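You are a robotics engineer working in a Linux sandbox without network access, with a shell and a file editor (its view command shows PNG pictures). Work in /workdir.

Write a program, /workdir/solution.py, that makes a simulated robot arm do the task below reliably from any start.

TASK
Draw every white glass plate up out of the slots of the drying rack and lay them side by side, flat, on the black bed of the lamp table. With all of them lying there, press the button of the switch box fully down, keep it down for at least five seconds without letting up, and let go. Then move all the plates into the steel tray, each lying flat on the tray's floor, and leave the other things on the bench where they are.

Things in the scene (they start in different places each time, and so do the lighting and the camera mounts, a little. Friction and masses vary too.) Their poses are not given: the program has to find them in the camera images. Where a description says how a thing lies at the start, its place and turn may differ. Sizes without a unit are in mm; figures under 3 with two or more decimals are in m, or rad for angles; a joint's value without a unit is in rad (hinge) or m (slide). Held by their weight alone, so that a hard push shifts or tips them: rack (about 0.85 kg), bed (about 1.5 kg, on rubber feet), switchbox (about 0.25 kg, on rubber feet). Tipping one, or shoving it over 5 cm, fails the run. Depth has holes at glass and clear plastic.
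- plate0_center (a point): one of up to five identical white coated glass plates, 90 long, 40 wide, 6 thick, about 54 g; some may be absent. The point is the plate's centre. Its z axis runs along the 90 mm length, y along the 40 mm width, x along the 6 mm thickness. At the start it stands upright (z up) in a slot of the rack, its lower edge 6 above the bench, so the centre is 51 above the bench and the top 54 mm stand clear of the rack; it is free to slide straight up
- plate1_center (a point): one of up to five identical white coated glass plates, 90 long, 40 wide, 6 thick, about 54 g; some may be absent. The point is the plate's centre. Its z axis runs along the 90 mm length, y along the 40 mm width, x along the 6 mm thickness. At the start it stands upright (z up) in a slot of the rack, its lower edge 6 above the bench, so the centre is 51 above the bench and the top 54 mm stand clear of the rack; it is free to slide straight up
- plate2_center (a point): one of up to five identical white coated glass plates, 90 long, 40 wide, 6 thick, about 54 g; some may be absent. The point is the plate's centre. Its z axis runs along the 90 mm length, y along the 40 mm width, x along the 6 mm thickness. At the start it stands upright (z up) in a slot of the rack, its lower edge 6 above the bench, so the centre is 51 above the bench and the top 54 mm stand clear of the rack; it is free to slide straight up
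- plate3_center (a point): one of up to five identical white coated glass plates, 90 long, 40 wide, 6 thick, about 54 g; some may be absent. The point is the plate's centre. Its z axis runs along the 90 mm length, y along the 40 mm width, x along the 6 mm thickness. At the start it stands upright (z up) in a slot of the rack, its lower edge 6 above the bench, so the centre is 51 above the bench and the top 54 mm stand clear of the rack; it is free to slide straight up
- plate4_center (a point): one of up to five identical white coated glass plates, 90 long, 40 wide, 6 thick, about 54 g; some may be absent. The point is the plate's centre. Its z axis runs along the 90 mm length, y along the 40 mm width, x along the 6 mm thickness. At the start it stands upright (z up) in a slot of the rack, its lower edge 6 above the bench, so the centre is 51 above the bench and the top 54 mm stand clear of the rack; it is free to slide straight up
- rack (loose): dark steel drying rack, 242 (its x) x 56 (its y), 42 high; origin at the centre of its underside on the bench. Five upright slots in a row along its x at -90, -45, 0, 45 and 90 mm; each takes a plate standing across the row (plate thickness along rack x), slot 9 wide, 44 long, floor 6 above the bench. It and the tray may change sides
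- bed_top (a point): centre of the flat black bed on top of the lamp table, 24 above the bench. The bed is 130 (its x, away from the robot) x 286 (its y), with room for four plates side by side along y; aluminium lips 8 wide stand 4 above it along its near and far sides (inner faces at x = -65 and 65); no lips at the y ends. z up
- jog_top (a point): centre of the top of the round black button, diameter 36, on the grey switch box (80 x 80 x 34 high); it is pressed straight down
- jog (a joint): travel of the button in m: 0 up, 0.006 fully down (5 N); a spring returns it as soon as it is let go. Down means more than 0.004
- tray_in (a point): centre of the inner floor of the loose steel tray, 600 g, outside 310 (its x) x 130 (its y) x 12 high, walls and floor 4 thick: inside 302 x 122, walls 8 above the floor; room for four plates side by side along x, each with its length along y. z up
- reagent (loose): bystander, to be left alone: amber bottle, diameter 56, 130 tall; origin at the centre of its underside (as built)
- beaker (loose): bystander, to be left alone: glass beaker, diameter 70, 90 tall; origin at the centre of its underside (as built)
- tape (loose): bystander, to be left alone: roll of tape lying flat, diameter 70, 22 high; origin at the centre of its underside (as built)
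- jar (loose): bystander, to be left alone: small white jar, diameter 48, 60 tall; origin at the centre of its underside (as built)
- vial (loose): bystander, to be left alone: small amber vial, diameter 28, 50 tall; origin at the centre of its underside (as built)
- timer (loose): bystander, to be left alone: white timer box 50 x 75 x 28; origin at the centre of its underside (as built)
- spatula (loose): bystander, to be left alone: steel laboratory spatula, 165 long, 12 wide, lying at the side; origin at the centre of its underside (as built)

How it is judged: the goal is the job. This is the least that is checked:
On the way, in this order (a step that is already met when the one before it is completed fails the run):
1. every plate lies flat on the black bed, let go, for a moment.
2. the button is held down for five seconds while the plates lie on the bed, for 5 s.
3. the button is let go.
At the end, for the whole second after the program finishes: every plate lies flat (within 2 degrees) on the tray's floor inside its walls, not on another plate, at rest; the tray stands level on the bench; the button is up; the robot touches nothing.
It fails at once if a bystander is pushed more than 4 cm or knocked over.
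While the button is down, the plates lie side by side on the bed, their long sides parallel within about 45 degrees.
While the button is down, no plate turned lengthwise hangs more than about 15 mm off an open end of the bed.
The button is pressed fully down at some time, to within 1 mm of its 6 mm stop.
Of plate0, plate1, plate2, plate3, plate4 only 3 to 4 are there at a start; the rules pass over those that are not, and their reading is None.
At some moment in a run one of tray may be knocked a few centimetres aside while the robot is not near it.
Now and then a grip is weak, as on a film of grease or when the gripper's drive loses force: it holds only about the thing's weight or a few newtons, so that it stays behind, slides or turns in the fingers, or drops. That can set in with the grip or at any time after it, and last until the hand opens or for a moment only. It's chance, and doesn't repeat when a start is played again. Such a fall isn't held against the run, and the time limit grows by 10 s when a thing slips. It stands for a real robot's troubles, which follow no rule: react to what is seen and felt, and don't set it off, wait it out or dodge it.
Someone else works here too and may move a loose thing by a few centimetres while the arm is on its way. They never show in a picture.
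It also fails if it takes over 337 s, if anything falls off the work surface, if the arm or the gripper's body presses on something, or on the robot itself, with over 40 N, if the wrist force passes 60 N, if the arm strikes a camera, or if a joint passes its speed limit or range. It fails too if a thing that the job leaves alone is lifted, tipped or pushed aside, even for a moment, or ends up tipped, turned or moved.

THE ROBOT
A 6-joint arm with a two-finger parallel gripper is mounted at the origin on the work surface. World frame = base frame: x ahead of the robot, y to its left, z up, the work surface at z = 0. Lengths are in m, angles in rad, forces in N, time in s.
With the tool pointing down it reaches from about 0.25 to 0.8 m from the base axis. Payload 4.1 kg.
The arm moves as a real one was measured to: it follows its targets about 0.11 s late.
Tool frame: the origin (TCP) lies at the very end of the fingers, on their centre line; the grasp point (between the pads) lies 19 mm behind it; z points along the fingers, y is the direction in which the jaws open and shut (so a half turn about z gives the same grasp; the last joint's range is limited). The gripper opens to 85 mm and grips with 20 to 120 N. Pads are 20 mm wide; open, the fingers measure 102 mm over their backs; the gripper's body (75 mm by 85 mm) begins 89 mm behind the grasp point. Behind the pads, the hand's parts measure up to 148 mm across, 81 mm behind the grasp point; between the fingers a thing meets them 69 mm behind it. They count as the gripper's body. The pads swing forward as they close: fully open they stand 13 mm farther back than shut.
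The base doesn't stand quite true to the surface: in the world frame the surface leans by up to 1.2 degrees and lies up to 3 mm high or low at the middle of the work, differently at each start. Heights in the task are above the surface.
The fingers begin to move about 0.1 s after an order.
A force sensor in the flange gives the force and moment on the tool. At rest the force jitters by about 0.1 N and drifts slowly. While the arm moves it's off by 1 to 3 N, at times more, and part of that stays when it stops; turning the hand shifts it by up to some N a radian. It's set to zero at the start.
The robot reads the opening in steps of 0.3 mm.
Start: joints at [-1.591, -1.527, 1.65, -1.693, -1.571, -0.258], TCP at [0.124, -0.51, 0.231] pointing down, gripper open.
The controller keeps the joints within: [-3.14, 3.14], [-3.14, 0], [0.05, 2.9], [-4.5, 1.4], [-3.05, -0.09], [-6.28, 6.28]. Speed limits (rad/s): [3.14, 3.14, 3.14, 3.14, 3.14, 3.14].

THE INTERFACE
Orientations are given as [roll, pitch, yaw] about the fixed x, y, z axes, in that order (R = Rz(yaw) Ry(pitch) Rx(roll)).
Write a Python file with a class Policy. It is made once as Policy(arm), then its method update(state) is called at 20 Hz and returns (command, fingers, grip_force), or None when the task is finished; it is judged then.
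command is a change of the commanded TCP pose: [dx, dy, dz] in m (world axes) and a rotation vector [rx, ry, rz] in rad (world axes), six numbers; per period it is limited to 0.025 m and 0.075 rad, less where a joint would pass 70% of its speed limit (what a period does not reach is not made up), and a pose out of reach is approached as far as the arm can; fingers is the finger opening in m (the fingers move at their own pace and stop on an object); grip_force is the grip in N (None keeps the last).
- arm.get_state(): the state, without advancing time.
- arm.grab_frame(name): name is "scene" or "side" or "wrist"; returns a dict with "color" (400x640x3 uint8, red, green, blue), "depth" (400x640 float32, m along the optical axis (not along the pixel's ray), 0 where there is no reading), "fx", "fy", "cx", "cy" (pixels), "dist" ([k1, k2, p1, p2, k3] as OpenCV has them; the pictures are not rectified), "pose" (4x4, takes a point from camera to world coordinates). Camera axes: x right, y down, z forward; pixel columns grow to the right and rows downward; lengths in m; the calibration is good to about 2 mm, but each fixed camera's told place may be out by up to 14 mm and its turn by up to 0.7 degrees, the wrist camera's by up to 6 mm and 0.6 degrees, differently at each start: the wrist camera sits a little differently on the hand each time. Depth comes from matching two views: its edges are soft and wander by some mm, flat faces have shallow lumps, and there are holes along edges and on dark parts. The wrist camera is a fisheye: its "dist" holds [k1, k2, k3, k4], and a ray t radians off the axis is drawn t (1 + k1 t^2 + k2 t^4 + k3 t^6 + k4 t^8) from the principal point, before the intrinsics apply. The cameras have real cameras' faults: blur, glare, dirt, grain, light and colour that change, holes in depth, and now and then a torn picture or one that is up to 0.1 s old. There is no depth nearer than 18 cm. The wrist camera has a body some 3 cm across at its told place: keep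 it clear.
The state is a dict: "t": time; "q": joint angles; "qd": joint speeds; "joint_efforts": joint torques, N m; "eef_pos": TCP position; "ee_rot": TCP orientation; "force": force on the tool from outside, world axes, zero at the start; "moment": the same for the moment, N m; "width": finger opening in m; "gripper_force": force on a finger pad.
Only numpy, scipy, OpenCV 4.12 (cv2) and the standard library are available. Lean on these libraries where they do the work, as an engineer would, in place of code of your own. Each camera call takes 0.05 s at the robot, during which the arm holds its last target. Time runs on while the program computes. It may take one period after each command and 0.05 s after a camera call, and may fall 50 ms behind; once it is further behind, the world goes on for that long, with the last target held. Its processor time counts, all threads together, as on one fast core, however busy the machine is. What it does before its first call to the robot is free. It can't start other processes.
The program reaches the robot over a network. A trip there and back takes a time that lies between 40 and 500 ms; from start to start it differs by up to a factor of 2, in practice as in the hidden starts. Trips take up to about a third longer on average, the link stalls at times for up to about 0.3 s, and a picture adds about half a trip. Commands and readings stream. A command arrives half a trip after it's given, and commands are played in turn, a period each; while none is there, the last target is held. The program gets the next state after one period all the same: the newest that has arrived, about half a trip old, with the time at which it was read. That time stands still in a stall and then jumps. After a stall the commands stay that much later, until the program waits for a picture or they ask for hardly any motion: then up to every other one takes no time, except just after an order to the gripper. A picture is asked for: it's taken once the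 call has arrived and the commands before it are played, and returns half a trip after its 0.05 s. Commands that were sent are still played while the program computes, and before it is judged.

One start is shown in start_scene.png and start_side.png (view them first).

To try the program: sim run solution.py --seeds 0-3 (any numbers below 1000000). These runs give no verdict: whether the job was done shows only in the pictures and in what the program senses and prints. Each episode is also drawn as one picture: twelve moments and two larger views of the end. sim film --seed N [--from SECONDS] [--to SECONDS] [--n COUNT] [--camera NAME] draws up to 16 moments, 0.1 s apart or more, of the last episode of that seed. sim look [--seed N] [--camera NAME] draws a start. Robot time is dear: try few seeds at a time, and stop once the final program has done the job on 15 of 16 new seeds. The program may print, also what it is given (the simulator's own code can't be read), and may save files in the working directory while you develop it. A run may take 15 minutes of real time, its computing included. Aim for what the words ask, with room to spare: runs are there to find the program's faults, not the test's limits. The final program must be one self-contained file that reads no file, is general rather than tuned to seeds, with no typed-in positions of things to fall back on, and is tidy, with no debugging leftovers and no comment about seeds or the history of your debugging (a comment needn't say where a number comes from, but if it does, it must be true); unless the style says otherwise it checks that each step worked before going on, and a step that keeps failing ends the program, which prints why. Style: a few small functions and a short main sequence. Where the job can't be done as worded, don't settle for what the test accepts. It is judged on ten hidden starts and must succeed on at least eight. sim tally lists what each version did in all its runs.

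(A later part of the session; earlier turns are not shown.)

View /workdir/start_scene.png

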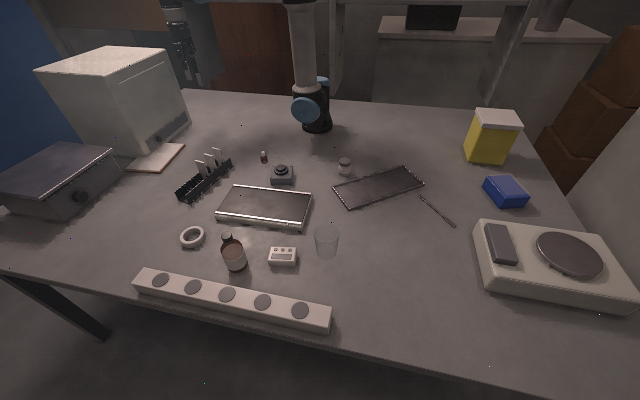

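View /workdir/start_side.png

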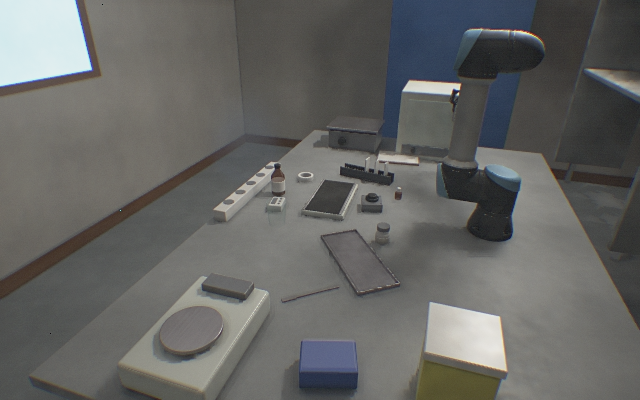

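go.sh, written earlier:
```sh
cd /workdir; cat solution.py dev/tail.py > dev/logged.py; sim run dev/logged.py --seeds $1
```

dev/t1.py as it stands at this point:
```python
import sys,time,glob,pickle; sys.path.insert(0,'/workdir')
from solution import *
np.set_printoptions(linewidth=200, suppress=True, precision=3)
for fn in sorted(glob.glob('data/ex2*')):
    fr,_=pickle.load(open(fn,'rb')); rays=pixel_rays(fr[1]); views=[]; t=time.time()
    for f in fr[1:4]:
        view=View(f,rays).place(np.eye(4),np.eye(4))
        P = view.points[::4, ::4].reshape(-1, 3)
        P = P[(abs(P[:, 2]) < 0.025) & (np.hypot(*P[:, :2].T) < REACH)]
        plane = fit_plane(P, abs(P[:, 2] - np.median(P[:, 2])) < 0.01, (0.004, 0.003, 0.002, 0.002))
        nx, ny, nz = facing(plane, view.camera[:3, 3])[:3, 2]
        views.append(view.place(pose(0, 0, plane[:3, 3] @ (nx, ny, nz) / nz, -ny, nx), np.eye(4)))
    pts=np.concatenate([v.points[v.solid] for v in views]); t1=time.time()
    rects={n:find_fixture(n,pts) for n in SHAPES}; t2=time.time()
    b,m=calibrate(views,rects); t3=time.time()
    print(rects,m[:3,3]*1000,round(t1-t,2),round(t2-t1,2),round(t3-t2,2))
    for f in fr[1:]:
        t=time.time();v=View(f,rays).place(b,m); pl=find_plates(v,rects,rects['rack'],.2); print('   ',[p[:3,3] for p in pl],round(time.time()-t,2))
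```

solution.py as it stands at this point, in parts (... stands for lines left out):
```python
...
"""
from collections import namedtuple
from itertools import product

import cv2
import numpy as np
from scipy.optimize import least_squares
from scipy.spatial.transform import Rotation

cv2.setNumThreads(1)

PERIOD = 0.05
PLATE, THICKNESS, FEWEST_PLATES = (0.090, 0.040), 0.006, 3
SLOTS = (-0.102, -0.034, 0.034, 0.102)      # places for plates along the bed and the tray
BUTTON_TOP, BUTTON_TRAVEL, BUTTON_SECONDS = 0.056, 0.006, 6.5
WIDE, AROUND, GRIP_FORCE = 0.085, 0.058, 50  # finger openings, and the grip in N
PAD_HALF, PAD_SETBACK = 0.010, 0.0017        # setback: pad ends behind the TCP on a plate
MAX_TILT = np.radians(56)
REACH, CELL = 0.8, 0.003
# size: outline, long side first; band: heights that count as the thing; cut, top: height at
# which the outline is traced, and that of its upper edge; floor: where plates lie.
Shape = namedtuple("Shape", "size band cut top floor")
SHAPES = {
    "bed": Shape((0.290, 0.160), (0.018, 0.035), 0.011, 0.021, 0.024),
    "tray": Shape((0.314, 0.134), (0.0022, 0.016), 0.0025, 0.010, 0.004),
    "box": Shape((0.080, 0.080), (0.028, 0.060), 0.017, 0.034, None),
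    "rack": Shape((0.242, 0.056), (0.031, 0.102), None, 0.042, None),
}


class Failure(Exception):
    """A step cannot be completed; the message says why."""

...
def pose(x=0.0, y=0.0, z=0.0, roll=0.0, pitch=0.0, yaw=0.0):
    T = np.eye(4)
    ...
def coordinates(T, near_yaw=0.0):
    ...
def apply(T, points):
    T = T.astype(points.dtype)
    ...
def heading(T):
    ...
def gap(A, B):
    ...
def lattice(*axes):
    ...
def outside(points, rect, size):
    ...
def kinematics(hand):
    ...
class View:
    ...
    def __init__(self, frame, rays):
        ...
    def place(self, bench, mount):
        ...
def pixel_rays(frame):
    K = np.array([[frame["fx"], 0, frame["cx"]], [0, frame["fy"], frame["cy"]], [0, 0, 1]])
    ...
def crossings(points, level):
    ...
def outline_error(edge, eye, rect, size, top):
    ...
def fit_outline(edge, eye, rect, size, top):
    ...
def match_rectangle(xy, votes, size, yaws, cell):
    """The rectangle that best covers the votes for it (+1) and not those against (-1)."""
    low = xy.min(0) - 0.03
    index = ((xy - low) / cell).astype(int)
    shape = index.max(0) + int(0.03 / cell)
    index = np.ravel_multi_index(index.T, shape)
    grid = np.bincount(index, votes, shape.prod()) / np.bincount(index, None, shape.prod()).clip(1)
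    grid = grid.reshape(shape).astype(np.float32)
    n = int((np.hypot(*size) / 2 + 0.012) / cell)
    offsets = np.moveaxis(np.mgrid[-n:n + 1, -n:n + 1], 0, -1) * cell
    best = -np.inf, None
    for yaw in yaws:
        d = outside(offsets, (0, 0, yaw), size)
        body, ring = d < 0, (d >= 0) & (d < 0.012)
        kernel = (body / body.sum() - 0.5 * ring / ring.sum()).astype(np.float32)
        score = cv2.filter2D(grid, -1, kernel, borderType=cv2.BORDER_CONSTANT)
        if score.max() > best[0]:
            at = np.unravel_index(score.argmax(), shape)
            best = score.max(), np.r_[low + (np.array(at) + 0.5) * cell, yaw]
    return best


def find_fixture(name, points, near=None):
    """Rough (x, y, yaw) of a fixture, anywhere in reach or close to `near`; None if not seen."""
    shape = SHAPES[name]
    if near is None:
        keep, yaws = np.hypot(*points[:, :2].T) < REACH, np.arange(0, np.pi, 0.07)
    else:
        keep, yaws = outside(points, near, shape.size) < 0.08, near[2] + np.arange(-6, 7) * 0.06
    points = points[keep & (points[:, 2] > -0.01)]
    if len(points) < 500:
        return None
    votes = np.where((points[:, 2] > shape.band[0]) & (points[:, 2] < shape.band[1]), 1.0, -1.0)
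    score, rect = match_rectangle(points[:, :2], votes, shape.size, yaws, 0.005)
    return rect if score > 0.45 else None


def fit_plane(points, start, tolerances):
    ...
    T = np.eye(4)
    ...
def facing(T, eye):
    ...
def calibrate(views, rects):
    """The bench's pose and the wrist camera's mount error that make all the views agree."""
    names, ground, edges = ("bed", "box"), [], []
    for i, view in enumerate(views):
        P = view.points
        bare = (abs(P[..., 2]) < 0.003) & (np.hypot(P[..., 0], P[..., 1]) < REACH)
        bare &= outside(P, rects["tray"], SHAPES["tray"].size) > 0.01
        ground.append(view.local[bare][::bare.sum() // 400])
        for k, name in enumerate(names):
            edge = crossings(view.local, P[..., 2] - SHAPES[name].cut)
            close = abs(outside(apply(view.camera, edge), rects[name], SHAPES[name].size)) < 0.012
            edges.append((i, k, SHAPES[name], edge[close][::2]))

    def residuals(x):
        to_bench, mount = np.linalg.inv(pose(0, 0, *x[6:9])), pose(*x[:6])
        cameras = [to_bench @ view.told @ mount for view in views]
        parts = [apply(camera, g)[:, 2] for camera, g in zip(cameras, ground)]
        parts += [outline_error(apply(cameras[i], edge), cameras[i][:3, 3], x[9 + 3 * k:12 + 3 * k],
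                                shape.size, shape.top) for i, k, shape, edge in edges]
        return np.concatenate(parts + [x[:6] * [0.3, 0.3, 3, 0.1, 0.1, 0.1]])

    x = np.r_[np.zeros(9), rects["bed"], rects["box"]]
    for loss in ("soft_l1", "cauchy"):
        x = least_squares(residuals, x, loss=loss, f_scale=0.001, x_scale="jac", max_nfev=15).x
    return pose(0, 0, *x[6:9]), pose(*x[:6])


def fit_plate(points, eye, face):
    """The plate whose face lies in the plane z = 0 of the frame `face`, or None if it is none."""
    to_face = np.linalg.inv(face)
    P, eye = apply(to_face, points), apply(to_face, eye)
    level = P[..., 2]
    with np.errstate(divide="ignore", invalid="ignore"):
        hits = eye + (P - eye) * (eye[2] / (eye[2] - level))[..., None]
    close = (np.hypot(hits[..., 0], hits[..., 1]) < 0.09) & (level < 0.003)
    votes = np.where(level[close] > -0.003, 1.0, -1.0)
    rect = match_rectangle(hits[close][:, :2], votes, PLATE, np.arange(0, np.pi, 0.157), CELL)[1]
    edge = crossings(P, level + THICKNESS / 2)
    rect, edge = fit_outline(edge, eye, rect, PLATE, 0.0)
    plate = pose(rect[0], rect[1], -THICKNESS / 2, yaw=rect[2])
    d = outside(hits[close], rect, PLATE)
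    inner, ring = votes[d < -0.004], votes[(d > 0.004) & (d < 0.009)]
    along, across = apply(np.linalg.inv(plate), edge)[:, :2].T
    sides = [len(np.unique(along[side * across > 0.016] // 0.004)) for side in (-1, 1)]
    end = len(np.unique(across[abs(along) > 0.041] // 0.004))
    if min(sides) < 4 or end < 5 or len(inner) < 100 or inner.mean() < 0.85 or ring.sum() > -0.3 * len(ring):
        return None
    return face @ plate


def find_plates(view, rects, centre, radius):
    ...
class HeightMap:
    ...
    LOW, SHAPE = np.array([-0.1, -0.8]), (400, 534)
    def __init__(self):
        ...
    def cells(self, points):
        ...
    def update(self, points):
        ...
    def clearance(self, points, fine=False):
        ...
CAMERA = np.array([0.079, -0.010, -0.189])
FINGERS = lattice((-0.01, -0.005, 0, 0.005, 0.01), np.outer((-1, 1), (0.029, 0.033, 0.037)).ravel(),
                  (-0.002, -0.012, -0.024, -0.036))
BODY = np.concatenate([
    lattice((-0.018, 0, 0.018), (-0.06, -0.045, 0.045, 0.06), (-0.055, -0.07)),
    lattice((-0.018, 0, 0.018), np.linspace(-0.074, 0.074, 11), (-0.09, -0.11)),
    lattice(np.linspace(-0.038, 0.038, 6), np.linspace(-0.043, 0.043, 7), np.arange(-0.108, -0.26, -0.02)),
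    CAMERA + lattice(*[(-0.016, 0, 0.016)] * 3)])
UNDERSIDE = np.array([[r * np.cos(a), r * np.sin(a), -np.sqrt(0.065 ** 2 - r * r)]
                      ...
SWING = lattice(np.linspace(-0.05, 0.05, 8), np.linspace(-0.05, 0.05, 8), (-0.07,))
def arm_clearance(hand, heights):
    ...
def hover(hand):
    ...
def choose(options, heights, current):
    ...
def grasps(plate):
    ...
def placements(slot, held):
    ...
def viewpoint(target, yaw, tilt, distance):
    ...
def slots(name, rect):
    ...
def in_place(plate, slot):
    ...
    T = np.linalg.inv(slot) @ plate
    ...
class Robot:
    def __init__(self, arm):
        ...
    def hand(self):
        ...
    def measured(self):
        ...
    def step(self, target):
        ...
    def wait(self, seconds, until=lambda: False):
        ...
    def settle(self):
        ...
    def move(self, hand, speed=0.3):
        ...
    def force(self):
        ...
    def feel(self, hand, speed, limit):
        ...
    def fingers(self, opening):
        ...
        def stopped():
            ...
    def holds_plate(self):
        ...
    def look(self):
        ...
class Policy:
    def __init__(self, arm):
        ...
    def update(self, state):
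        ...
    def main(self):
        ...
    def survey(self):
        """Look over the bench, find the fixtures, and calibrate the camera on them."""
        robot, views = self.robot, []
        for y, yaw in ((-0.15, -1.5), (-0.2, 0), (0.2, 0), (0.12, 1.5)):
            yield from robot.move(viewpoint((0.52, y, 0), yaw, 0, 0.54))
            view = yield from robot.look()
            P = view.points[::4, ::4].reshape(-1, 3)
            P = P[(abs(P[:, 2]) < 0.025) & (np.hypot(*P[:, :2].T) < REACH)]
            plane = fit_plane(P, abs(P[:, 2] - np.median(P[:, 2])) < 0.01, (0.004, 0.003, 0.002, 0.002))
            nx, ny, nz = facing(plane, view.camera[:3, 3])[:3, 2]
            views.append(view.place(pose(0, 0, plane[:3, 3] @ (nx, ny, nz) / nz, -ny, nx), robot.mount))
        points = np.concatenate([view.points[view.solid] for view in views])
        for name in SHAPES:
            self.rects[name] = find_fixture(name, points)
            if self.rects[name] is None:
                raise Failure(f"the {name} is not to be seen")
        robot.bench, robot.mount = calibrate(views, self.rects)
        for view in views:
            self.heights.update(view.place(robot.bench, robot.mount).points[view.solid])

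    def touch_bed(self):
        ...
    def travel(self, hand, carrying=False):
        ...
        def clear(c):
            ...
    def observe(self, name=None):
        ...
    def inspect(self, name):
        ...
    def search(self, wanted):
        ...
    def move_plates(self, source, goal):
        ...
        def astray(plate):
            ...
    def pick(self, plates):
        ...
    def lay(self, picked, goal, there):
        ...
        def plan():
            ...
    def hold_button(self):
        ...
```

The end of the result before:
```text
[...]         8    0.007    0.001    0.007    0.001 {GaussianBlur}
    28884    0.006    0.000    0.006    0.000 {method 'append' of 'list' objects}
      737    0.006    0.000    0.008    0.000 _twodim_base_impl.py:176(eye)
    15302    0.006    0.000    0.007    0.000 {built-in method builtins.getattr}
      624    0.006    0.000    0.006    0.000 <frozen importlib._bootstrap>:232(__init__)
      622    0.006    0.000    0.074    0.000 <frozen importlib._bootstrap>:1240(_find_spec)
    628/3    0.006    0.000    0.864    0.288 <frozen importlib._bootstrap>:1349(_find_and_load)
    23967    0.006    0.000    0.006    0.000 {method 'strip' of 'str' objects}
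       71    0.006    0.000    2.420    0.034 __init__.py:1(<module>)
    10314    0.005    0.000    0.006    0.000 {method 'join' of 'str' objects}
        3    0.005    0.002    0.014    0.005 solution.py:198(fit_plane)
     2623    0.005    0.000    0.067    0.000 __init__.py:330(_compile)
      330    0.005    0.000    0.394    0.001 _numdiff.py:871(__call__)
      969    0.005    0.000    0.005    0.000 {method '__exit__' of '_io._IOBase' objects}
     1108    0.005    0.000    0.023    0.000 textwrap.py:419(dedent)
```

```bash
cd /workdir; python3 - <<'E'
s=open('solution.py').read()
s=s.replace('(0.031, 0.102), None','(0.020, 0.102), None')
s=s.replace("from scipy.spatial","from scipy.signal import fftconvolve\nfrom scipy.spatial")
s=s.replace("cv2.filter2D(grid, -1, kernel, borderType=cv2.BORDER_CONSTANT)",'fftconvolve(grid, kernel, "same")')
s=s.replace('''    votes = np.where((points[:, 2] > shape.band[0]) & (points[:, 2] < shape.band[1]), 1.0, -1.0)
''','''    height = points[:, 2]
    votes = np.where((height < 0.0022) | (height > shape.band[1]), -1.0, height > shape.band[0])
''')
s=s.replace('''                raise Failure(f"the {name} is not to be seen")
''','''                raise Failure(f"the {name} is not to be seen")
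            points[outside(points, self.rects[name], SHAPES[name].size) < 0.005, 2] = 0
''')
s=s.replace("    return rect if score > 0.45","    print(name,round(score,2))\n    return rect if score > 0.45")
open('solution.py','w').write(s)
s=open('dev/t1.py').read()
s=s.replace("rects={n:find_fixture(n,pts) for n in SHAPES}; t2","rects={}\n    for n in SHAPES: rects[n]=find_fixture(n,pts); pts[outside(pts,rects[n],SHAPES[n].size)<.005,2]=0\n    t2")
open('dev/t1.py','w').write(s)
E
OMP_NUM_THREADS=1 python3 -m cProfile -s tottime dev/t1.py | head -90
```

```text
bed 1.27
tray 1.24
box 1.29
rack 0.65
{'bed': array([ 0.638, -0.005,  1.61 ]), 'tray': array([0.483, 0.285, 0.28 ]), 'box': array([ 0.448, -0.1  ,  0.42 ]), 'rack': array([ 0.413, -0.4  ,  0.07 ])} [-1.143 -0.883 -1.296] 0.51 1.25 0.52
    [] 0.14
    [] 0.4
    [] 0.04
    [] 0.25
    [array([ 0.414, -0.395,  0.044]), array([ 0.459, -0.39 ,  0.046]), array([ 0.505, -0.387,  0.046])] 0.41
    [array([ 0.414, -0.393,  0.047])] 0.27
bed 1.28
tray 1.14
box 1.24
rack 0.62
{'bed': array([0.612, 0.017, 1.61 ]), 'tray': array([0.552, 0.372, 2.73 ]), 'box': array([0.442, 0.092, 0.   ]), 'rack': array([ 0.527, -0.348,  3.01 ])} [-0.292 -1.564  0.269] 0.1 0.97 0.43
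    [] 0.51
    [] 0.25
    [] 0.04
    [] 0.62
    [array([ 0.438, -0.331,  0.05 ]), array([ 0.483, -0.338,  0.052]), array([ 0.527, -0.341,  0.052])] 0.75
    [] 0.36
bed 1.27
tray 1.03
box 1.27
rack 0.6
{'bed': array([ 0.638, -0.079,  1.54 ]), 'tray': array([ 0.588, -0.349,  2.66 ]), 'box': array([0.483, 0.006, 1.54 ]), 'rack': array([0.453, 0.416, 0.56 ])} [0. 0. 0.] 0.11 1.03 0.14
    [] 0.04
    [] 0.19
    [] 0.19
    [] 0.04
    [] 0.13
    [] 0.14
bed 1.13
tray 1.17
box 1.19
rack 0.65
{'bed': array([0.689, 0.01 , 1.54 ]), 'tray': array([0.509, 0.4  , 1.12 ]), 'box': array([ 0.529, -0.005,  1.61 ]), 'rack': array([ 0.514, -0.355,  3.08 ])} [-0.645  0.604 -0.099] 0.12 0.92 0.43
    [] 0.17
    [array([ 0.45 , -0.546,  0.005])] 0.19
    [] 0.03
    [] 0.13
    [array([ 0.474, -0.349,  0.045]), array([ 0.564, -0.35 ,  0.044])] 0.23
    [] 0.13
bed 1.29
tray 1.01
box 1.31
rack 0.67
{'bed': array([0.614, 0.046, 1.61 ]), 'tray': array([0.574, 0.396, 0.7  ]), 'box': array([ 0.504, -0.159,  1.05 ]), 'rack': array([ 0.444, -0.359,  0.14 ])} [ 0.63  -1.571 -0.11 ] 0.1 0.95 0.47
    [array([ 0.353, -0.377,  0.049])] 0.51
    [array([ 0.354, -0.37 ,  0.051])] 0.83
    [] 0.04
    [] 0.8
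    [array([ 0.398, -0.363,  0.051]), array([ 0.488, -0.348,  0.051]), array([ 0.356, -0.368,  0.05 ])] 0.68
    [array([ 0.354, -0.371,  0.05 ]), array([ 0.4  , -0.362,  0.052]), array([ 0.488, -0.347,  0.052])] 0.54
bed 1.21
tray 1.2
box 1.26
rack 0.61
{'bed': array([0.691, 0.051, 1.54 ]), 'tray': array([ 0.391, -0.209,  2.73 ]), 'box': array([ 0.516, -0.009,  1.61 ]), 'rack': array([0.431, 0.386, 3.08 ])} [-1.423  1.016  1.056] 0.1 0.97 0.28
    [] 0.04
    [array([0.339, 0.398, 0.047])] 0.17
    [array([0.338, 0.393, 0.05 ])] 0.16
    [] 0.03
    [] 0.23
    [] 0.21
         3591263 function calls (3566424 primitive calls) in 22.885 seconds

   Ordered by: internal time

   ncalls  tottime  percall  cumtime  percall filename:lineno(function)
     9594    2.268    0.000    2.268    0.000 {built-in method scipy.fft._pocketfft.pypocketfft.r2c}
    40653    2.170    0.000    2.333    0.000 solution.py:77(outside)
     4797    1.388    0.000    1.388    0.000 {built-in method scipy.fft._pocketfft.pypocketfft.c2r}
    38674    1.366    0.000    1.366    0.000 {method 'reduce' of 'numpy.ufunc' objects}
    15914    1.078    0.000    1.172    0.000 solution.py:60(apply)
       36    0.824    0.023    9.224    0.256 solution.py:267(find_plates)
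      177    0.673    0.004    7.138    0.040 solution.py:244(fit_plate)
      201    0.662    0.003    8.089    0.040 solution.py:162(match_rectangle)
     1307    0.474    0.000    0.474    0.000 {method 'read' of '_io.BufferedReader' objects}
    17666    0.453    0.000    1.317    0.000 solution.py:146(outline_error)
       24    0.429    0.018    5.354    0.223 solution.py:184(find_fixture)
      213    0.363    0.002    0.365    0.002 solution.py:136(crossings)
     4797    0.311    0.000    5.484    0.001 _signaltools.py:511(_freq_domain_conv)
        1    0.298    0.298   22.891   22.891 t1.py:1(<module>)
    87906    0.289    0.000    0.306    0.000 {built-in method numpy.array}
        6    0.245    0.041    0.245    0.041 {built-in method _pickle.load}
    40572    0.233    0.000    0.233    0.000 {method 'astype' of 'numpy.ndarray' objects}
       54    0.227    0.004    0.725    0.013 solution.py:112(__init__)
    14391    0.225    0.000    0.351    0.000 helper.py:145(_fix_shape)
```

```bash
cd /workdir; python3 - <<'E'
s=open('solution.py').read()
s=s.replace("[::bare.sum() // 400])","[::bare.sum() // 400].astype(float))").replace("edge[close][::2]))","edge[close][::2].astype(float)))")
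s=s.replace("    print(name,round(score,2))\n    return rect if score > 0.45","    return rect if score > 0.4")
open('solution.py','w').write(s)
E
time bash dev/go.sh 5
```

```text
seed 5: ran (105.0 s, 2.76 s of it while the program computed)
  peaks (forces smoothed over 0.04 s; joint_speed as a share of its limit): {'wrist_N': 14.25, 'joint_speed': 0.49}; upsets: ['tray knocked at 22.9 s']
  printed:
      0.0-  9.5 f3 survey {'bed': [0.689, 0.008, 1.54], 'tray': [0.509, 0.398, 1.12], 'box': [0.529, -0.002, 1.61], 'rack': [0.519, -0.352, 3.08]}
      9.5- 12.9 f4 inspect ['bed'] 
      9.5- 17.1 f4 touch_bed [-1.8  5.5 -1.2]
     17.1- 21.7 f5 inspect ['rack'] (561 -349 49.4 nz0.009) (471 -345 49.3 nz-0.002) (447 -540 9.4 nz0.998)
     21.7- 23.4 f6 pick FAILED
     23.4- 26.5 f7 inspect ['bed'] 
     26.5- 29.1 f8 inspect ['rack'] (561 -350 48.1 nz0.010) (426 -342 49.6 nz0.013)
     29.1- 31.6 f9 pick FAILED
     31.6- 33.9 f10 inspect ['bed'] 
     33.9- 36.3 f11 inspect ['rack'] (561 -348 49.6 nz0.006) (470 -345 48.6 nz0.020) (426 -342 48.2 nz0.004) (448 -540 9.3 nz0.999)
     36.3- 38.8 f12 pick FAILED
     38.8- 41.0 f13 inspect ['bed'] 
     41.0- 43.5 f14 inspect ['rack'] (561 -349 48.5 nz0.007) (471 -345 49.1 nz0.012)
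     43.5- 46.8 f16 pick FAILED
     46.8- 49.1 f17 inspect ['bed'] 
     49.1- 51.6 f18 inspect ['rack'] (560 -349 48.2 nz0.013) (471 -345 48.7 nz0.007)
     51.6- 57.9 f19 pick FAILED
     57.9- 60.1 f20 inspect ['bed'] (834 122 25.5 nz0.999)
     60.1- 62.6 f21 inspect ['rack'] (561 -349 48.7 nz0.006) (426 -342 49.2 nz0.012)
     62.6- 65.0 f22 pick FAILED
     65.0- 67.3 f23 inspect ['bed'] 
     67.3- 69.8 f24 inspect ['rack'] (470 -346 50.2 nz0.021) (561 -347 49.1 nz-0.004)
     69.8- 76.0 f25 pick FAILED
     76.0- 78.2 f26 inspect ['bed'] 
     78.2- 80.7 f27 inspect ['rack'] (561 -350 49.2 nz0.014) (426 -343 48.4 nz0.012)
     80.7- 83.2 f28 pick FAILED
     83.2- 85.5 f29 inspect ['bed'] 
     85.5- 88.0 f30 inspect ['rack'] (561 -349 48.4 nz0.009) (446 -540 9.8 nz0.998)
     88.0- 89.5 f31 pick FAILED
     89.5- 92.5 f32 inspect ['bed'] 
     92.5- 95.1 f33 inspect ['rack'] (561 -349 48.8 nz0.013) (471 -346 48.3 nz0.011)
     95.1-101.4 f34 pick FAILED
    101.4-103.5 f35 inspect ['bed'] 
    Stopped at 104 s: the plates keep failing to get onto the bed
    /workdir/data/run_6428676117.pkl
seed 5 drawn, picture: /workdir/pics/film_8_5.png
1 run

real	4m31.479s
user	0m0.094s
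sys	0m0.026s
```

```bash
cd /workdir; cat > dev/v.py <<'E'
import sys,time,glob,pickle; sys.path.insert(0,'/workdir')
from solution import *
import solution
np.set_printoptions(linewidth=200, suppress=True, precision=3)
def load(k):
    return pickle.load(open(glob.glob('/workdir/data/run_*%s*.pkl'%k)[0],'rb'))
_r=[]
def view(f):
    if not _r:_r.append(pixel_rays(f))
    return View(f,_r[0]).place(f['bench'],f['mount'])
def proj(f,v,P):
    K=np.array([[f['fx'],0,f['cx']],[0,f['fy'],f['cy']],[0,0,1]])
    return cv2.fisheye.projectPoints(apply(np.linalg.inv(v.camera),P).reshape(-1,1,3),np.zeros(3),np.zeros(3),K,np.array(f['dist']))[0].reshape(-1,2)
def rectpts(T,size,z):
    a,b=size[0]/2,size[1]/2; c=np.array([[a,b,z],[-a,b,z],[-a,-b,z],[a,-b,z],[a,b,z]]); return apply(T,np.concatenate([np.linspace(c[i],c[i+1],8) for i in range(4)]))
def draw(f,hi=.1,centre=None):
    v=view(f); h=np.nan_to_num(v.points[...,2]); dd=cv2.applyColorMap(np.clip(h/hi*255,0,255).astype('u1'),cv2.COLORMAP_TURBO); dd[f['depth']==0]=0
    im=f['color'][...,::-1].copy()
    if f['rects']:
        c=np.nanmedian(v.points[100:200,280:360].reshape(-1,3),0)
        for p in find_plates(v,f['rects'],c,.22): cv2.polylines(im,[(proj(f,v,rectpts(p,PLATE,.003))*16).astype('i4')],True,(0,255,0),1,cv2.LINE_AA,4); print('   plate',p[:3,3]*1000,p[:3,2])
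    return np.hstack([im,dd])[:330]
if __name__=='__main__':
    fr,log=load(sys.argv[1]); rows=[]
    for i in map(int,sys.argv[2].split(',')):
        print(i,fr[i]['stack'],coordinates(fr[i]['hand'])); rows.append(cv2.putText(draw(fr[i],float(sys.argv[3]) if len(sys.argv)>3 else .1),str(i),(5,20),0,.7,(0,255,255),2))
    cv2.imwrite('/workdir/pics/v.png',cv2.resize(np.vstack(rows),None,fx=1.4,fy=1.4))
E
python3 dev/v.py 6117 5,6,9,19; python3 - <<'E'
import sys; sys.path.insert(0,'/workdir/dev')
from v import *
fr,log=load('6117'); np.set_printoptions(precision=2)
for r in log[(log[:,0]>13.5)&(log[:,0]<16.6)]: print(round(r[0],2),np.round([r[3]*1e3,r[11]*1e3],2),r[4:7])
E
```

View /workdir/pics/v.png

```text
5 ['move_plates', 'g', 'inspect', 'observe'] [ 0.485 -0.34   0.246  3.142  0.65   3.08 ]
   plate [ 560.593 -349.341   49.381] [-0.998  0.063  0.009]
   plate [ 470.867 -344.603   49.343] [-0.998  0.065 -0.002]
6 ['move_plates', 'g', 'pick', 'observe'] [ 0.462 -0.536  0.096  3.199 -0.003 -3.059]
9 ['move_plates', 'g', 'pick', 'observe'] [ 0.471 -0.346  0.128  3.114 -0.798  3.097]
   plate [ 349.526 -550.984   12.362] [0.001 0.118 0.993]
19 ['move_plates', 'g', 'pick', 'observe'] [ 0.512 -0.35   0.132  3.09  -0.704  3.093]
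   plate [ 472.213 -346.356   50.658] [ 0.998 -0.056  0.012]
13.53 [161.76 112.75] [-1.99 -2.79  0.7 ]
13.59 [153.13 103.32] [-1.32 -2.62  1.47]
13.64 [145.07  93.96] [-1.76 -2.79  0.57]
13.69 [136.5   84.78] [-2.19 -3.64 -0.07]
13.74 [127.57  75.9 ] [-0.88 -4.11  0.7 ]
13.79 [118.37  67.45] [-1.83 -3.05  0.26]
13.83 [110.61  59.53] [-1.42 -3.43  0.76]
13.89 [99.71 52.29] [-1.36 -2.46  0.27]
13.94 [90.47 45.82] [-1.53 -3.48  0.05]
13.99 [81.46 40.26] [-0.84 -3.44  1.02]
14.04 [72.8  35.72] [-1.42 -2.85 -0.89]
14.09 [64.61 32.34] [-2.1  -2.74  0.31]
14.13 [58.23 30.21] [-2.1  -2.34  0.14]
14.19 [50.11 29.48] [-1.58 -2.82  0.64]
14.23 [45.   29.48] [-0.67 -2.75 -0.07]
14.29 [38.93 29.48] [-0.95 -3.39 -0.78]
14.34 [34.89 29.48] [-1.85 -2.99 -0.65]
14.38 [32.52 29.48] [-1.08 -2.92 -0.39]
14.44 [30.45 29.48] [-1.42 -3.13 -0.55]
14.49 [29.75 29.48] [-1.43 -3.11  0.23]
14.54 [29.52 29.48] [-1.6  -3.21  0.74]
14.58 [29.47 29.48] [-1.69 -2.91  0.46]
14.64 [29.46 29.48] [-1.64 -3.01  0.21]
14.69 [29.47 29.23] [-1.52 -3.03  0.02]
14.74 [29.47 28.98] [-1.79 -2.81  0.14]
14.79 [29.48 28.73] [-2.15 -3.06  0.36]
14.84 [29.48 28.48] [-1.82 -2.95  0.41]
14.89 [29.45 28.23] [-1.79 -3.28  0.62]
14.94 [29.32 27.98] [-2.29 -3.04  0.29]
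14.98 [29.16 27.73] [-2.21 -3.03  0.57]
15.04 [28.88 27.48] [-2.09 -2.81  0.8 ]
15.09 [28.63 27.23] [-2.23 -2.73  0.42]
15.14 [28.39 26.98] [-2.17 -3.21  0.25]
15.19 [28.14 26.73] [-2.62 -2.77  0.62]
15.24 [27.88 26.48] [-2.57 -2.72  0.77]
15.29 [27.63 26.23] [-2.45 -2.96  0.48]
15.33 [27.43 25.98] [-1.92 -2.81 -0.03]
15.39 [27.13 25.73] [-1.64 -2.96 -0.21]
15.43 [26.93 25.48] [-1.34 -2.73  0.08]
15.48 [26.68 25.23] [-1.65 -2.55  0.12]
15.54 [26.38 24.98] [-1.7  -3.04  0.25]
15.59 [26.13 24.73] [-1.39 -3.09 -0.02]
15.63 [25.93 24.48] [-1.63 -2.9  -0.14]
15.69 [25.64 24.23] [-1.31 -3.06  0.44]
15.74 [25.38 23.98] [-1.65 -3.08 -0.  ]
15.79 [25.13 23.73] [-1.42 -2.73  0.25]
15.84 [24.88 23.48] [-1.36 -2.59  0.29]
15.89 [24.63 23.23] [-1.87 -2.82  0.39]
15.94 [24.39 22.98] [-1.93 -2.8   0.32]
15.99 [24.13 22.73] [-1.81 -3.    0.53]
16.03 [23.93 22.48] [-1.65 -2.61  0.36]
16.08 [23.68 22.23] [-1.48 -2.86  0.57]
16.14 [23.39 21.98] [-1.87 -3.08  0.47]
16.19 [23.13 21.73] [-1.55 -3.27  0.13]
16.24 [22.89 21.48] [-0.94 -3.38 -0.3 ]
16.28 [22.68 21.23] [-1.22 -2.93  0.39]
16.33 [22.43 20.98] [-1.1  -3.52  0.07]
16.39 [22.13 20.73] [-1.04 -3.29 -0.01]
16.43 [21.93 20.48] [-0.57 -3.53 -0.16]
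16.49 [21.64 20.23] [-0.73 -3.42  0.2 ]
16.54 [21.38 19.98] [-0.48 -3.58  0.43]
16.59 [21.13 19.73] [-0.56 -2.93  0.22]
```

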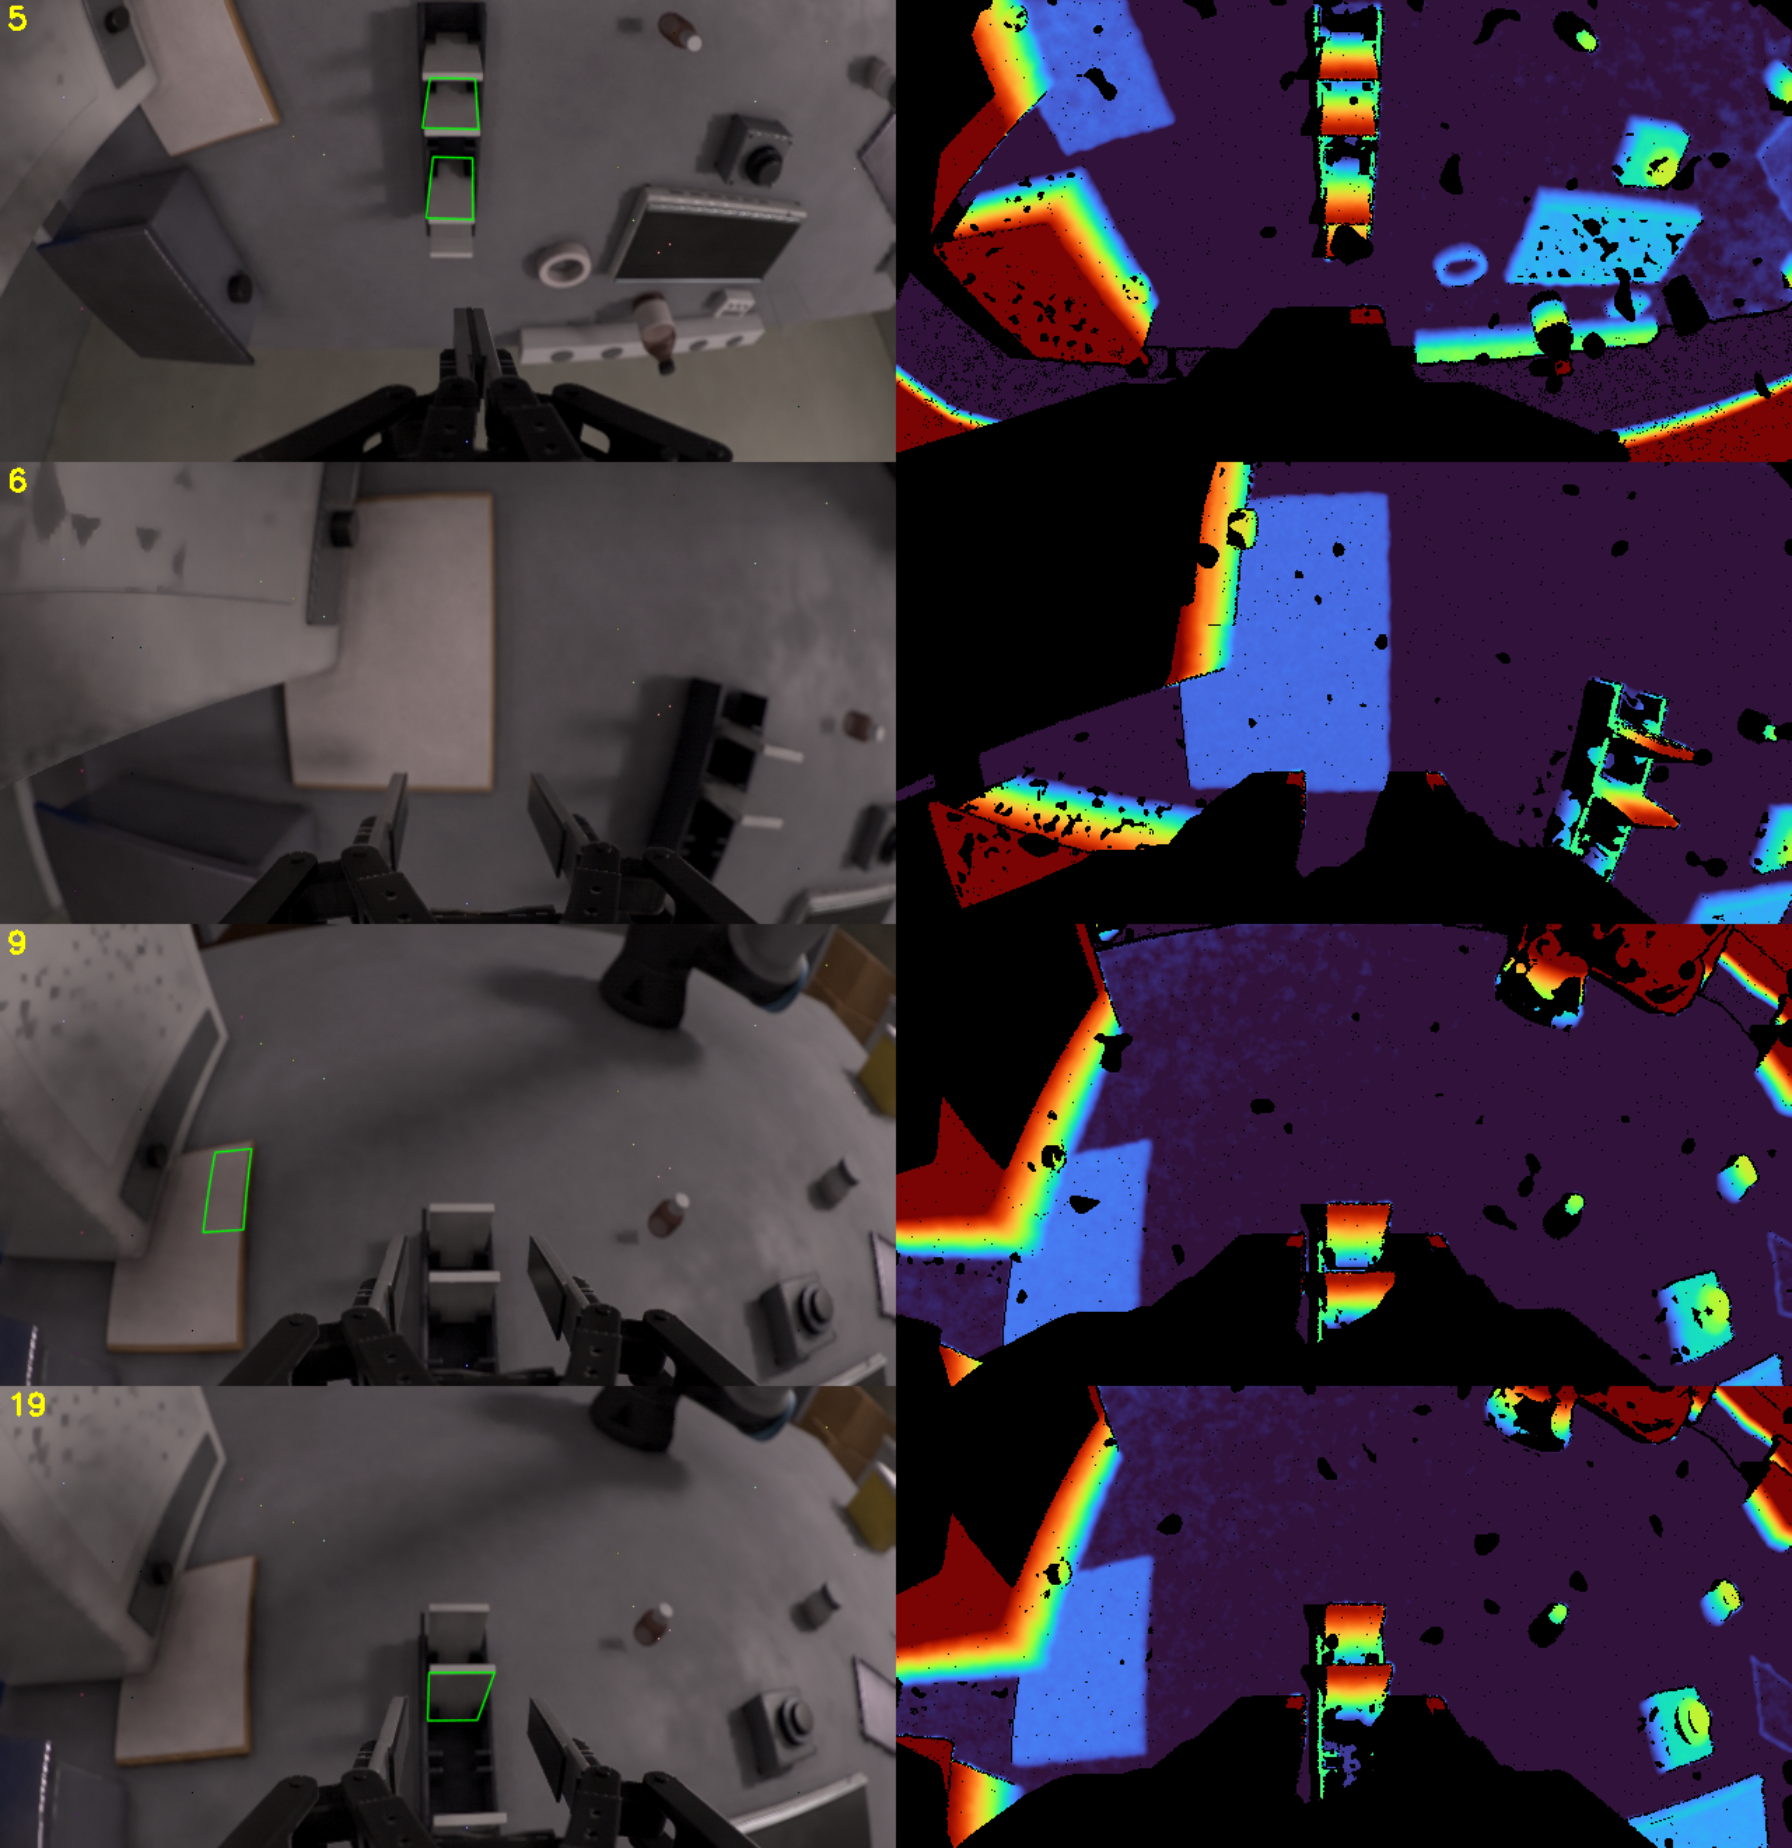

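```bash
cd /workdir; cat > dev/dbg.py <<'E'
import sys; sys.path.insert(0,'/workdir/dev')
src=open('/workdir/solution.py').read()
src=src.replace("    if min(sides)","    print('     cand',np.round((face@plate)[:3,3]*1000),np.round(face[:3,2],2),sides,end,len(inner),np.round([inner.mean(),ring.mean()],2))\n    if min(sides)")
exec(src)
import glob,pickle
np.set_printoptions(linewidth=200, suppress=True, precision=3)
fr,log=pickle.load(open(glob.glob('/workdir/data/run_*%s*.pkl'%sys.argv[1])[0],'rb')); rays=pixel_rays(fr[0])
for i in map(int,sys.argv[2].split(',')):
    f=fr[i]; v=View(f,rays).place(f['bench'],f['mount']); print(i)
    c=f['rects'][sys.argv[3]] if len(sys.argv)>3 else f['hand'][:3,3]
    print([p[:3,3]*1000 for p in find_plates(v,f['rects'],c,.2)])
E
python3 dev/dbg.py 6117 5,8,9,12,15,16,19 rack;  python3 - <<'E'
import sys; sys.path.insert(0,'/workdir/dev')
from v import *
fr,log=load('6117'); np.set_printoptions(precision=2)
for r in log[(log[:,0]>16.5)&(log[:,0]<17.6)]: print(round(r[0],2),np.round([r[3]*1e3,r[11]*1e3],2),r[4:7])
for r in log[(log[:,0]>54.5)&(log[:,0]<57.6)]: print(round(r[0],2),np.round([r[3]*1e3,r[11]*1e3],2),r[4:7],r[7]*1000,r[8])
E
```

```text
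5
     cand [ 561. -349.   49.] [-1.    0.06  0.01] [6, 16] 11 936 [ 1.   -0.92]
     cand [ 426. -342.   49.] [-1.    0.06  0.01] [3, 13] 10 817 [ 1.   -0.63]
     cand [ 448. -540.    9.] [0.   0.03 1.  ] [24, 3] 12 1147 [ 1.  -0.2]
     cand [ 471. -345.   49.] [-1.    0.06 -0.  ] [6, 15] 10 871 [ 1.   -0.78]
     cand [ 598. -354.   58.] [-0.9   0.43  0.06] [1, 3] 0 67 [ 0.55 -1.  ]
[array([ 560.593, -349.341,   49.381]), array([ 470.867, -344.603,   49.343])]
8
     cand [ 605. -349.   50.] [-1.    0.06  0.03] [2, 18] 9 450 [ 1.   -0.94]
     cand [ 561. -350.   48.] [-1.    0.07  0.01] [13, 8] 10 920 [ 1.   -0.92]
     cand [ 471. -344.   49.] [-1.    0.05  0.01] [1, 14] 10 879 [ 1.   -0.85]
     cand [ 426. -342.   50.] [-1.    0.06  0.01] [4, 14] 10 786 [ 1.   -0.31]
     cand [ 474. -562.    9.] [-0.01  0.02  1.  ] [1, 25] 12 1003 [ 1.   -0.13]
[array([ 560.526, -349.794,   48.074]), array([ 425.757, -342.21 ,   49.579])]
9
     cand [ 427. -344.   50.] [ 1.   -0.06  0.01] [3, 9] 11 1158 [ 1.   -0.74]
     cand [ 472. -348.   50.] [ 1.   -0.05  0.01] [1, 2] 11 863 [1.  0.4]
     cand [ 410. -543.   12.] [-0.01  0.13  0.99] [16, 18] 4 1429 [ 0.96 -0.58]
[]
12
     cand [ 427. -344.   50.] [ 1.   -0.05  0.01] [2, 11] 10 950 [ 1.   -0.69]
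     cand [ 472. -348.   50.] [ 1.   -0.05  0.  ] [1, 2] 6 853 [1.   0.61]
     cand [ 425. -539.   12.] [-0.    0.12  0.99] [7, 21] 6 1512 [ 0.94 -0.78]
[array([ 424.937, -539.118,   11.83 ])]
15
     cand [ 427. -344.   50.] [ 1.   -0.04  0.  ] [15, 4] 10 1038 [ 1.   -0.71]
     cand [ 472. -346.   51.] [ 1.   -0.06  0.01] [9, 2] 11 982 [ 1.   -0.55]
     cand [ 453. -542.   12.] [0.01 0.06 1.  ] [25, 1] 10 1443 [ 1.  -0.3]
[array([ 427.161, -344.031,   49.98 ])]
16
     cand [ 427. -345.   50.] [ 1.   -0.06  0.01] [7, 2] 11 1119 [ 1.   -0.79]
     cand [ 472. -350.   59.] [ 1.   -0.04  0.  ] [1, 1] 0 931 [ 1.   -0.79]
     cand [ 419. -538.   12.] [-0.02  0.17  0.99] [4, 6] 5 1492 [ 0.68 -0.72]
[]
19
     cand [ 427. -343.   50.] [ 1.   -0.03  0.  ] [15, 1] 10 969 [ 1.  -0.8]
     cand [ 472. -346.   51.] [ 1.   -0.06  0.01] [10, 4] 10 958 [ 1.   -0.54]
     cand [ 453. -542.   12.] [0.01 0.08 1.  ] [25, 14] 12 1488 [ 1.  -0.5]
[array([ 472.213, -346.356,   50.658]), array([ 453.105, -541.639,   12.064])]
16.54 [21.38 19.98] [-0.48 -3.58  0.43]
16.59 [21.13 19.73] [-0.56 -2.93  0.22]
16.64 [20.88 19.48] [-0.67 -2.64  1.02]
16.69 [20.75 20.75] [-3.39 -2.24  5.64]
16.74 [20.7  22.41] [-5.05 -2.22  8.46]
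16.79 [20.66 26.7 ] [-6.54 -2.59 11.92]
16.84 [20.61 32.56] [-8.7  -2.33 14.63]
16.89 [20.69 38.94] [-6.84 -2.73  9.76]
16.93 [20.9 44.8] [-1.06 -2.87  0.92]
16.98 [21.83 49.08] [-0.92 -3.3  -0.32]
17.04 [25.08 50.75] [-1.43 -3.21 -1.17]
17.09 [29.7  50.83] [-1.1  -2.7  -0.03]
17.14 [35.32 51.09] [-0.89 -3.79  0.17]
17.19 [41.01 51.52] [-0.75 -2.57 -0.62]
17.24 [45.76 52.1 ] [-0.24 -2.93  0.09]
17.29 [48.78 52.85] [-1.43 -2.87  0.92]
17.34 [50.2  53.75] [-1.29 -2.48  0.21]
17.39 [50.84 54.8 ] [-1.77 -2.81 -0.13]
17.44 [51.3  55.99] [-1.57 -3.03 -0.18]
17.49 [51.82 57.33] [-1.46 -2.64 -0.54]
17.54 [52.48 58.8 ] [-1.12 -2.91 -0.45]
17.59 [53.29 60.4 ] [-1.78 -2.67 -0.71]
54.52 [78.06 59.27] [ 6.82 -2.91 -2.81] 58.082 0.0
54.57 [71.93 59.27] [ 6.33 -2.95 -3.4 ] 58.082 0.0
54.62 [66.83 59.27] [ 6.24 -3.34 -2.93] 58.082 0.0
54.67 [63.09 59.27] [ 6.04 -2.93 -3.79] 58.082 0.0
54.72 [60.9  59.27] [ 5.37 -3.09 -3.34] 58.082 0.0
54.77 [59.91 59.27] [ 6.51 -2.7  -2.63] 58.082 0.0
54.81 [59.6  59.27] [ 6.71 -2.25 -2.43] 58.082 0.0
54.84 [59.45 59.27] [ 6.61 -2.44 -2.47] 58.082 0.0
54.84 [59.45 59.27] [ 6.61 -2.44 -2.47] 58.082 0.0
54.84 [59.45 59.27] [ 6.61 -2.44 -2.47] 58.082 0.0
55.01 [59.29 59.27] [ 6.59 -2.36 -2.55] 58.082 0.0
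55.06 [59.28 59.27] [ 6.54 -2.62 -2.47] 58.082 0.0
55.12 [59.27 59.27] [ 6.68 -2.31 -2.94] 58.082 0.0
55.17 [59.27 58.56] [ 6.45 -2.62 -2.7 ] 58.082 0.0
55.22 [59.27 57.84] [ 6.58 -2.84 -2.47] 58.082 0.0
55.26 [59.27 57.13] [ 6.65 -2.62 -2.66] 58.082 0.0
55.32 [59.27 56.42] [ 6.76 -2.41 -2.56] 58.082 0.0
55.37 [59.25 55.71] [ 6.62 -2.6  -2.61] 58.082 0.0
55.42 [59.01 55.  ] [ 6.73 -2.43 -2.3 ] 58.082 0.0
55.47 [58.51 54.29] [ 5.94 -2.91 -2.22] 58.082 0.0
55.52 [57.87 53.58] [ 6.4  -3.2  -1.83] 58.082 0.0
55.57 [57.17 52.87] [ 6.27 -3.34 -2.23] 58.082 0.0
55.61 [56.58 52.15] [ 6.88 -3.01 -1.94] 58.082 0.0
55.66 [55.89 51.44] [ 6.47 -2.65 -2.38] 58.082 0.0
55.72 [55.07 50.73] [ 6.27 -3.01 -2.39] 58.082 0.0
55.77 [54.37 50.02] [ 6.1  -2.91 -2.97] 58.082 0.0
55.82 [53.65 50.02] [ 6.39 -3.43 -2.36] 58.082 0.0
55.87 [52.94 50.02] [ 6.04 -2.77 -2.19] 58.082 0.0
55.92 [52.23 50.02] [ 6.07 -2.62 -1.86] 58.082 0.0
55.97 [51.51 50.02] [ 6.09 -3.04 -1.77] 58.082 0.0
56.02 [50.84 50.02] [ 6.6  -2.83 -2.97] 58.082 0.0
56.07 [50.38 50.02] [ 7.   -3.35 -2.95] 58.082 0.0
56.12 [50.15 50.02] [ 6.54 -3.52 -2.71] 58.082 0.0
56.16 [50.08 50.02] [ 6.38 -3.51 -2.66] 58.082 0.0
56.21 [50.04 50.02] [ 6.25 -3.54 -2.61] 58.082 0.0
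56.27 [50.03 50.02] [ 6.44 -3.58 -2.48] 58.082 0.0
56.31 [50.03 50.02] [ 6.63 -3.81 -2.56] 58.082 0.0
56.37 [50.03 50.02] [ 6.17 -3.83 -2.53] 58.082 0.0
56.42 [50.03 50.02] [ 6.13 -3.78 -2.63] 52.171 0.0
56.47 [50.03 50.02] [ 6.2  -3.68 -2.54] 44.718 0.0
56.51 [50.05 50.02] [ 6.69 -3.93  5.43] 38.550000000000004 14.412504583597183
56.57 [50.5  50.02] [ 7.18 -3.57  2.98] 35.209 51.01190470610163
56.62 [50.49 50.02] [ 6.62 -3.77  3.25] 35.209 51.01156767850625
56.67 [50.5  50.02] [ 6.89 -3.88  3.16] 35.209 51.00972201442346
56.71 [50.5  50.02] [ 6.76 -3.72  3.11] 35.209 51.01024631447217
56.77 [50.5  50.02] [ 6.8  -3.82  3.44] 35.209 51.010182160825934
56.82 [50.5  50.02] [ 6.75 -3.97  3.07] 35.209 51.01103020970186
56.87 [50.5  50.02] [ 6.92 -3.88  2.97] 35.209 51.01089971198235
56.92 [50.5  50.02] [ 7.26 -3.74  3.3 ] 35.209 51.01101190331974
56.97 [50.5  50.02] [ 6.89 -3.97  3.14] 35.209 51.01126735142316
57.02 [50.24 50.02] [ 6.63 -3.11 -2.86] 41.377 0.0
57.07 [50.08 50.02] [ 6.75 -3.28 -2.88] 48.830000000000005 0.0
57.12 [50.04 50.88] [ 6.33 -3.1  -2.14] 56.283 0.0
57.17 [50.03 53.3 ] [ 6.32 -3.12 -2.63] 57.825 0.0
57.22 [50.02 57.06] [ 6.36 -3.22 -2.79] 58.082 0.0
57.27 [50.02 61.93] [ 6.54 -3.21 -2.67] 58.082 0.0
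57.32 [50.05 67.7 ] [ 6.38 -3.31 -2.96] 58.082 0.0
57.37 [50.38 74.14] [ 6.21 -3.27 -3.21] 58.082 0.0
57.41 [51.26 81.03] [ 5.97 -3.17 -3.41] 58.082 0.0
57.47 [53.88 88.14] [ 5.96 -3.17 -3.48] 58.082 0.0
57.51 [56.77 95.25] [ 5.53 -2.63 -3.11] 58.082 0.0
57.56 [ 61.25 102.13] [ 6.39 -2.29 -3.59] 58.082 0.0
```

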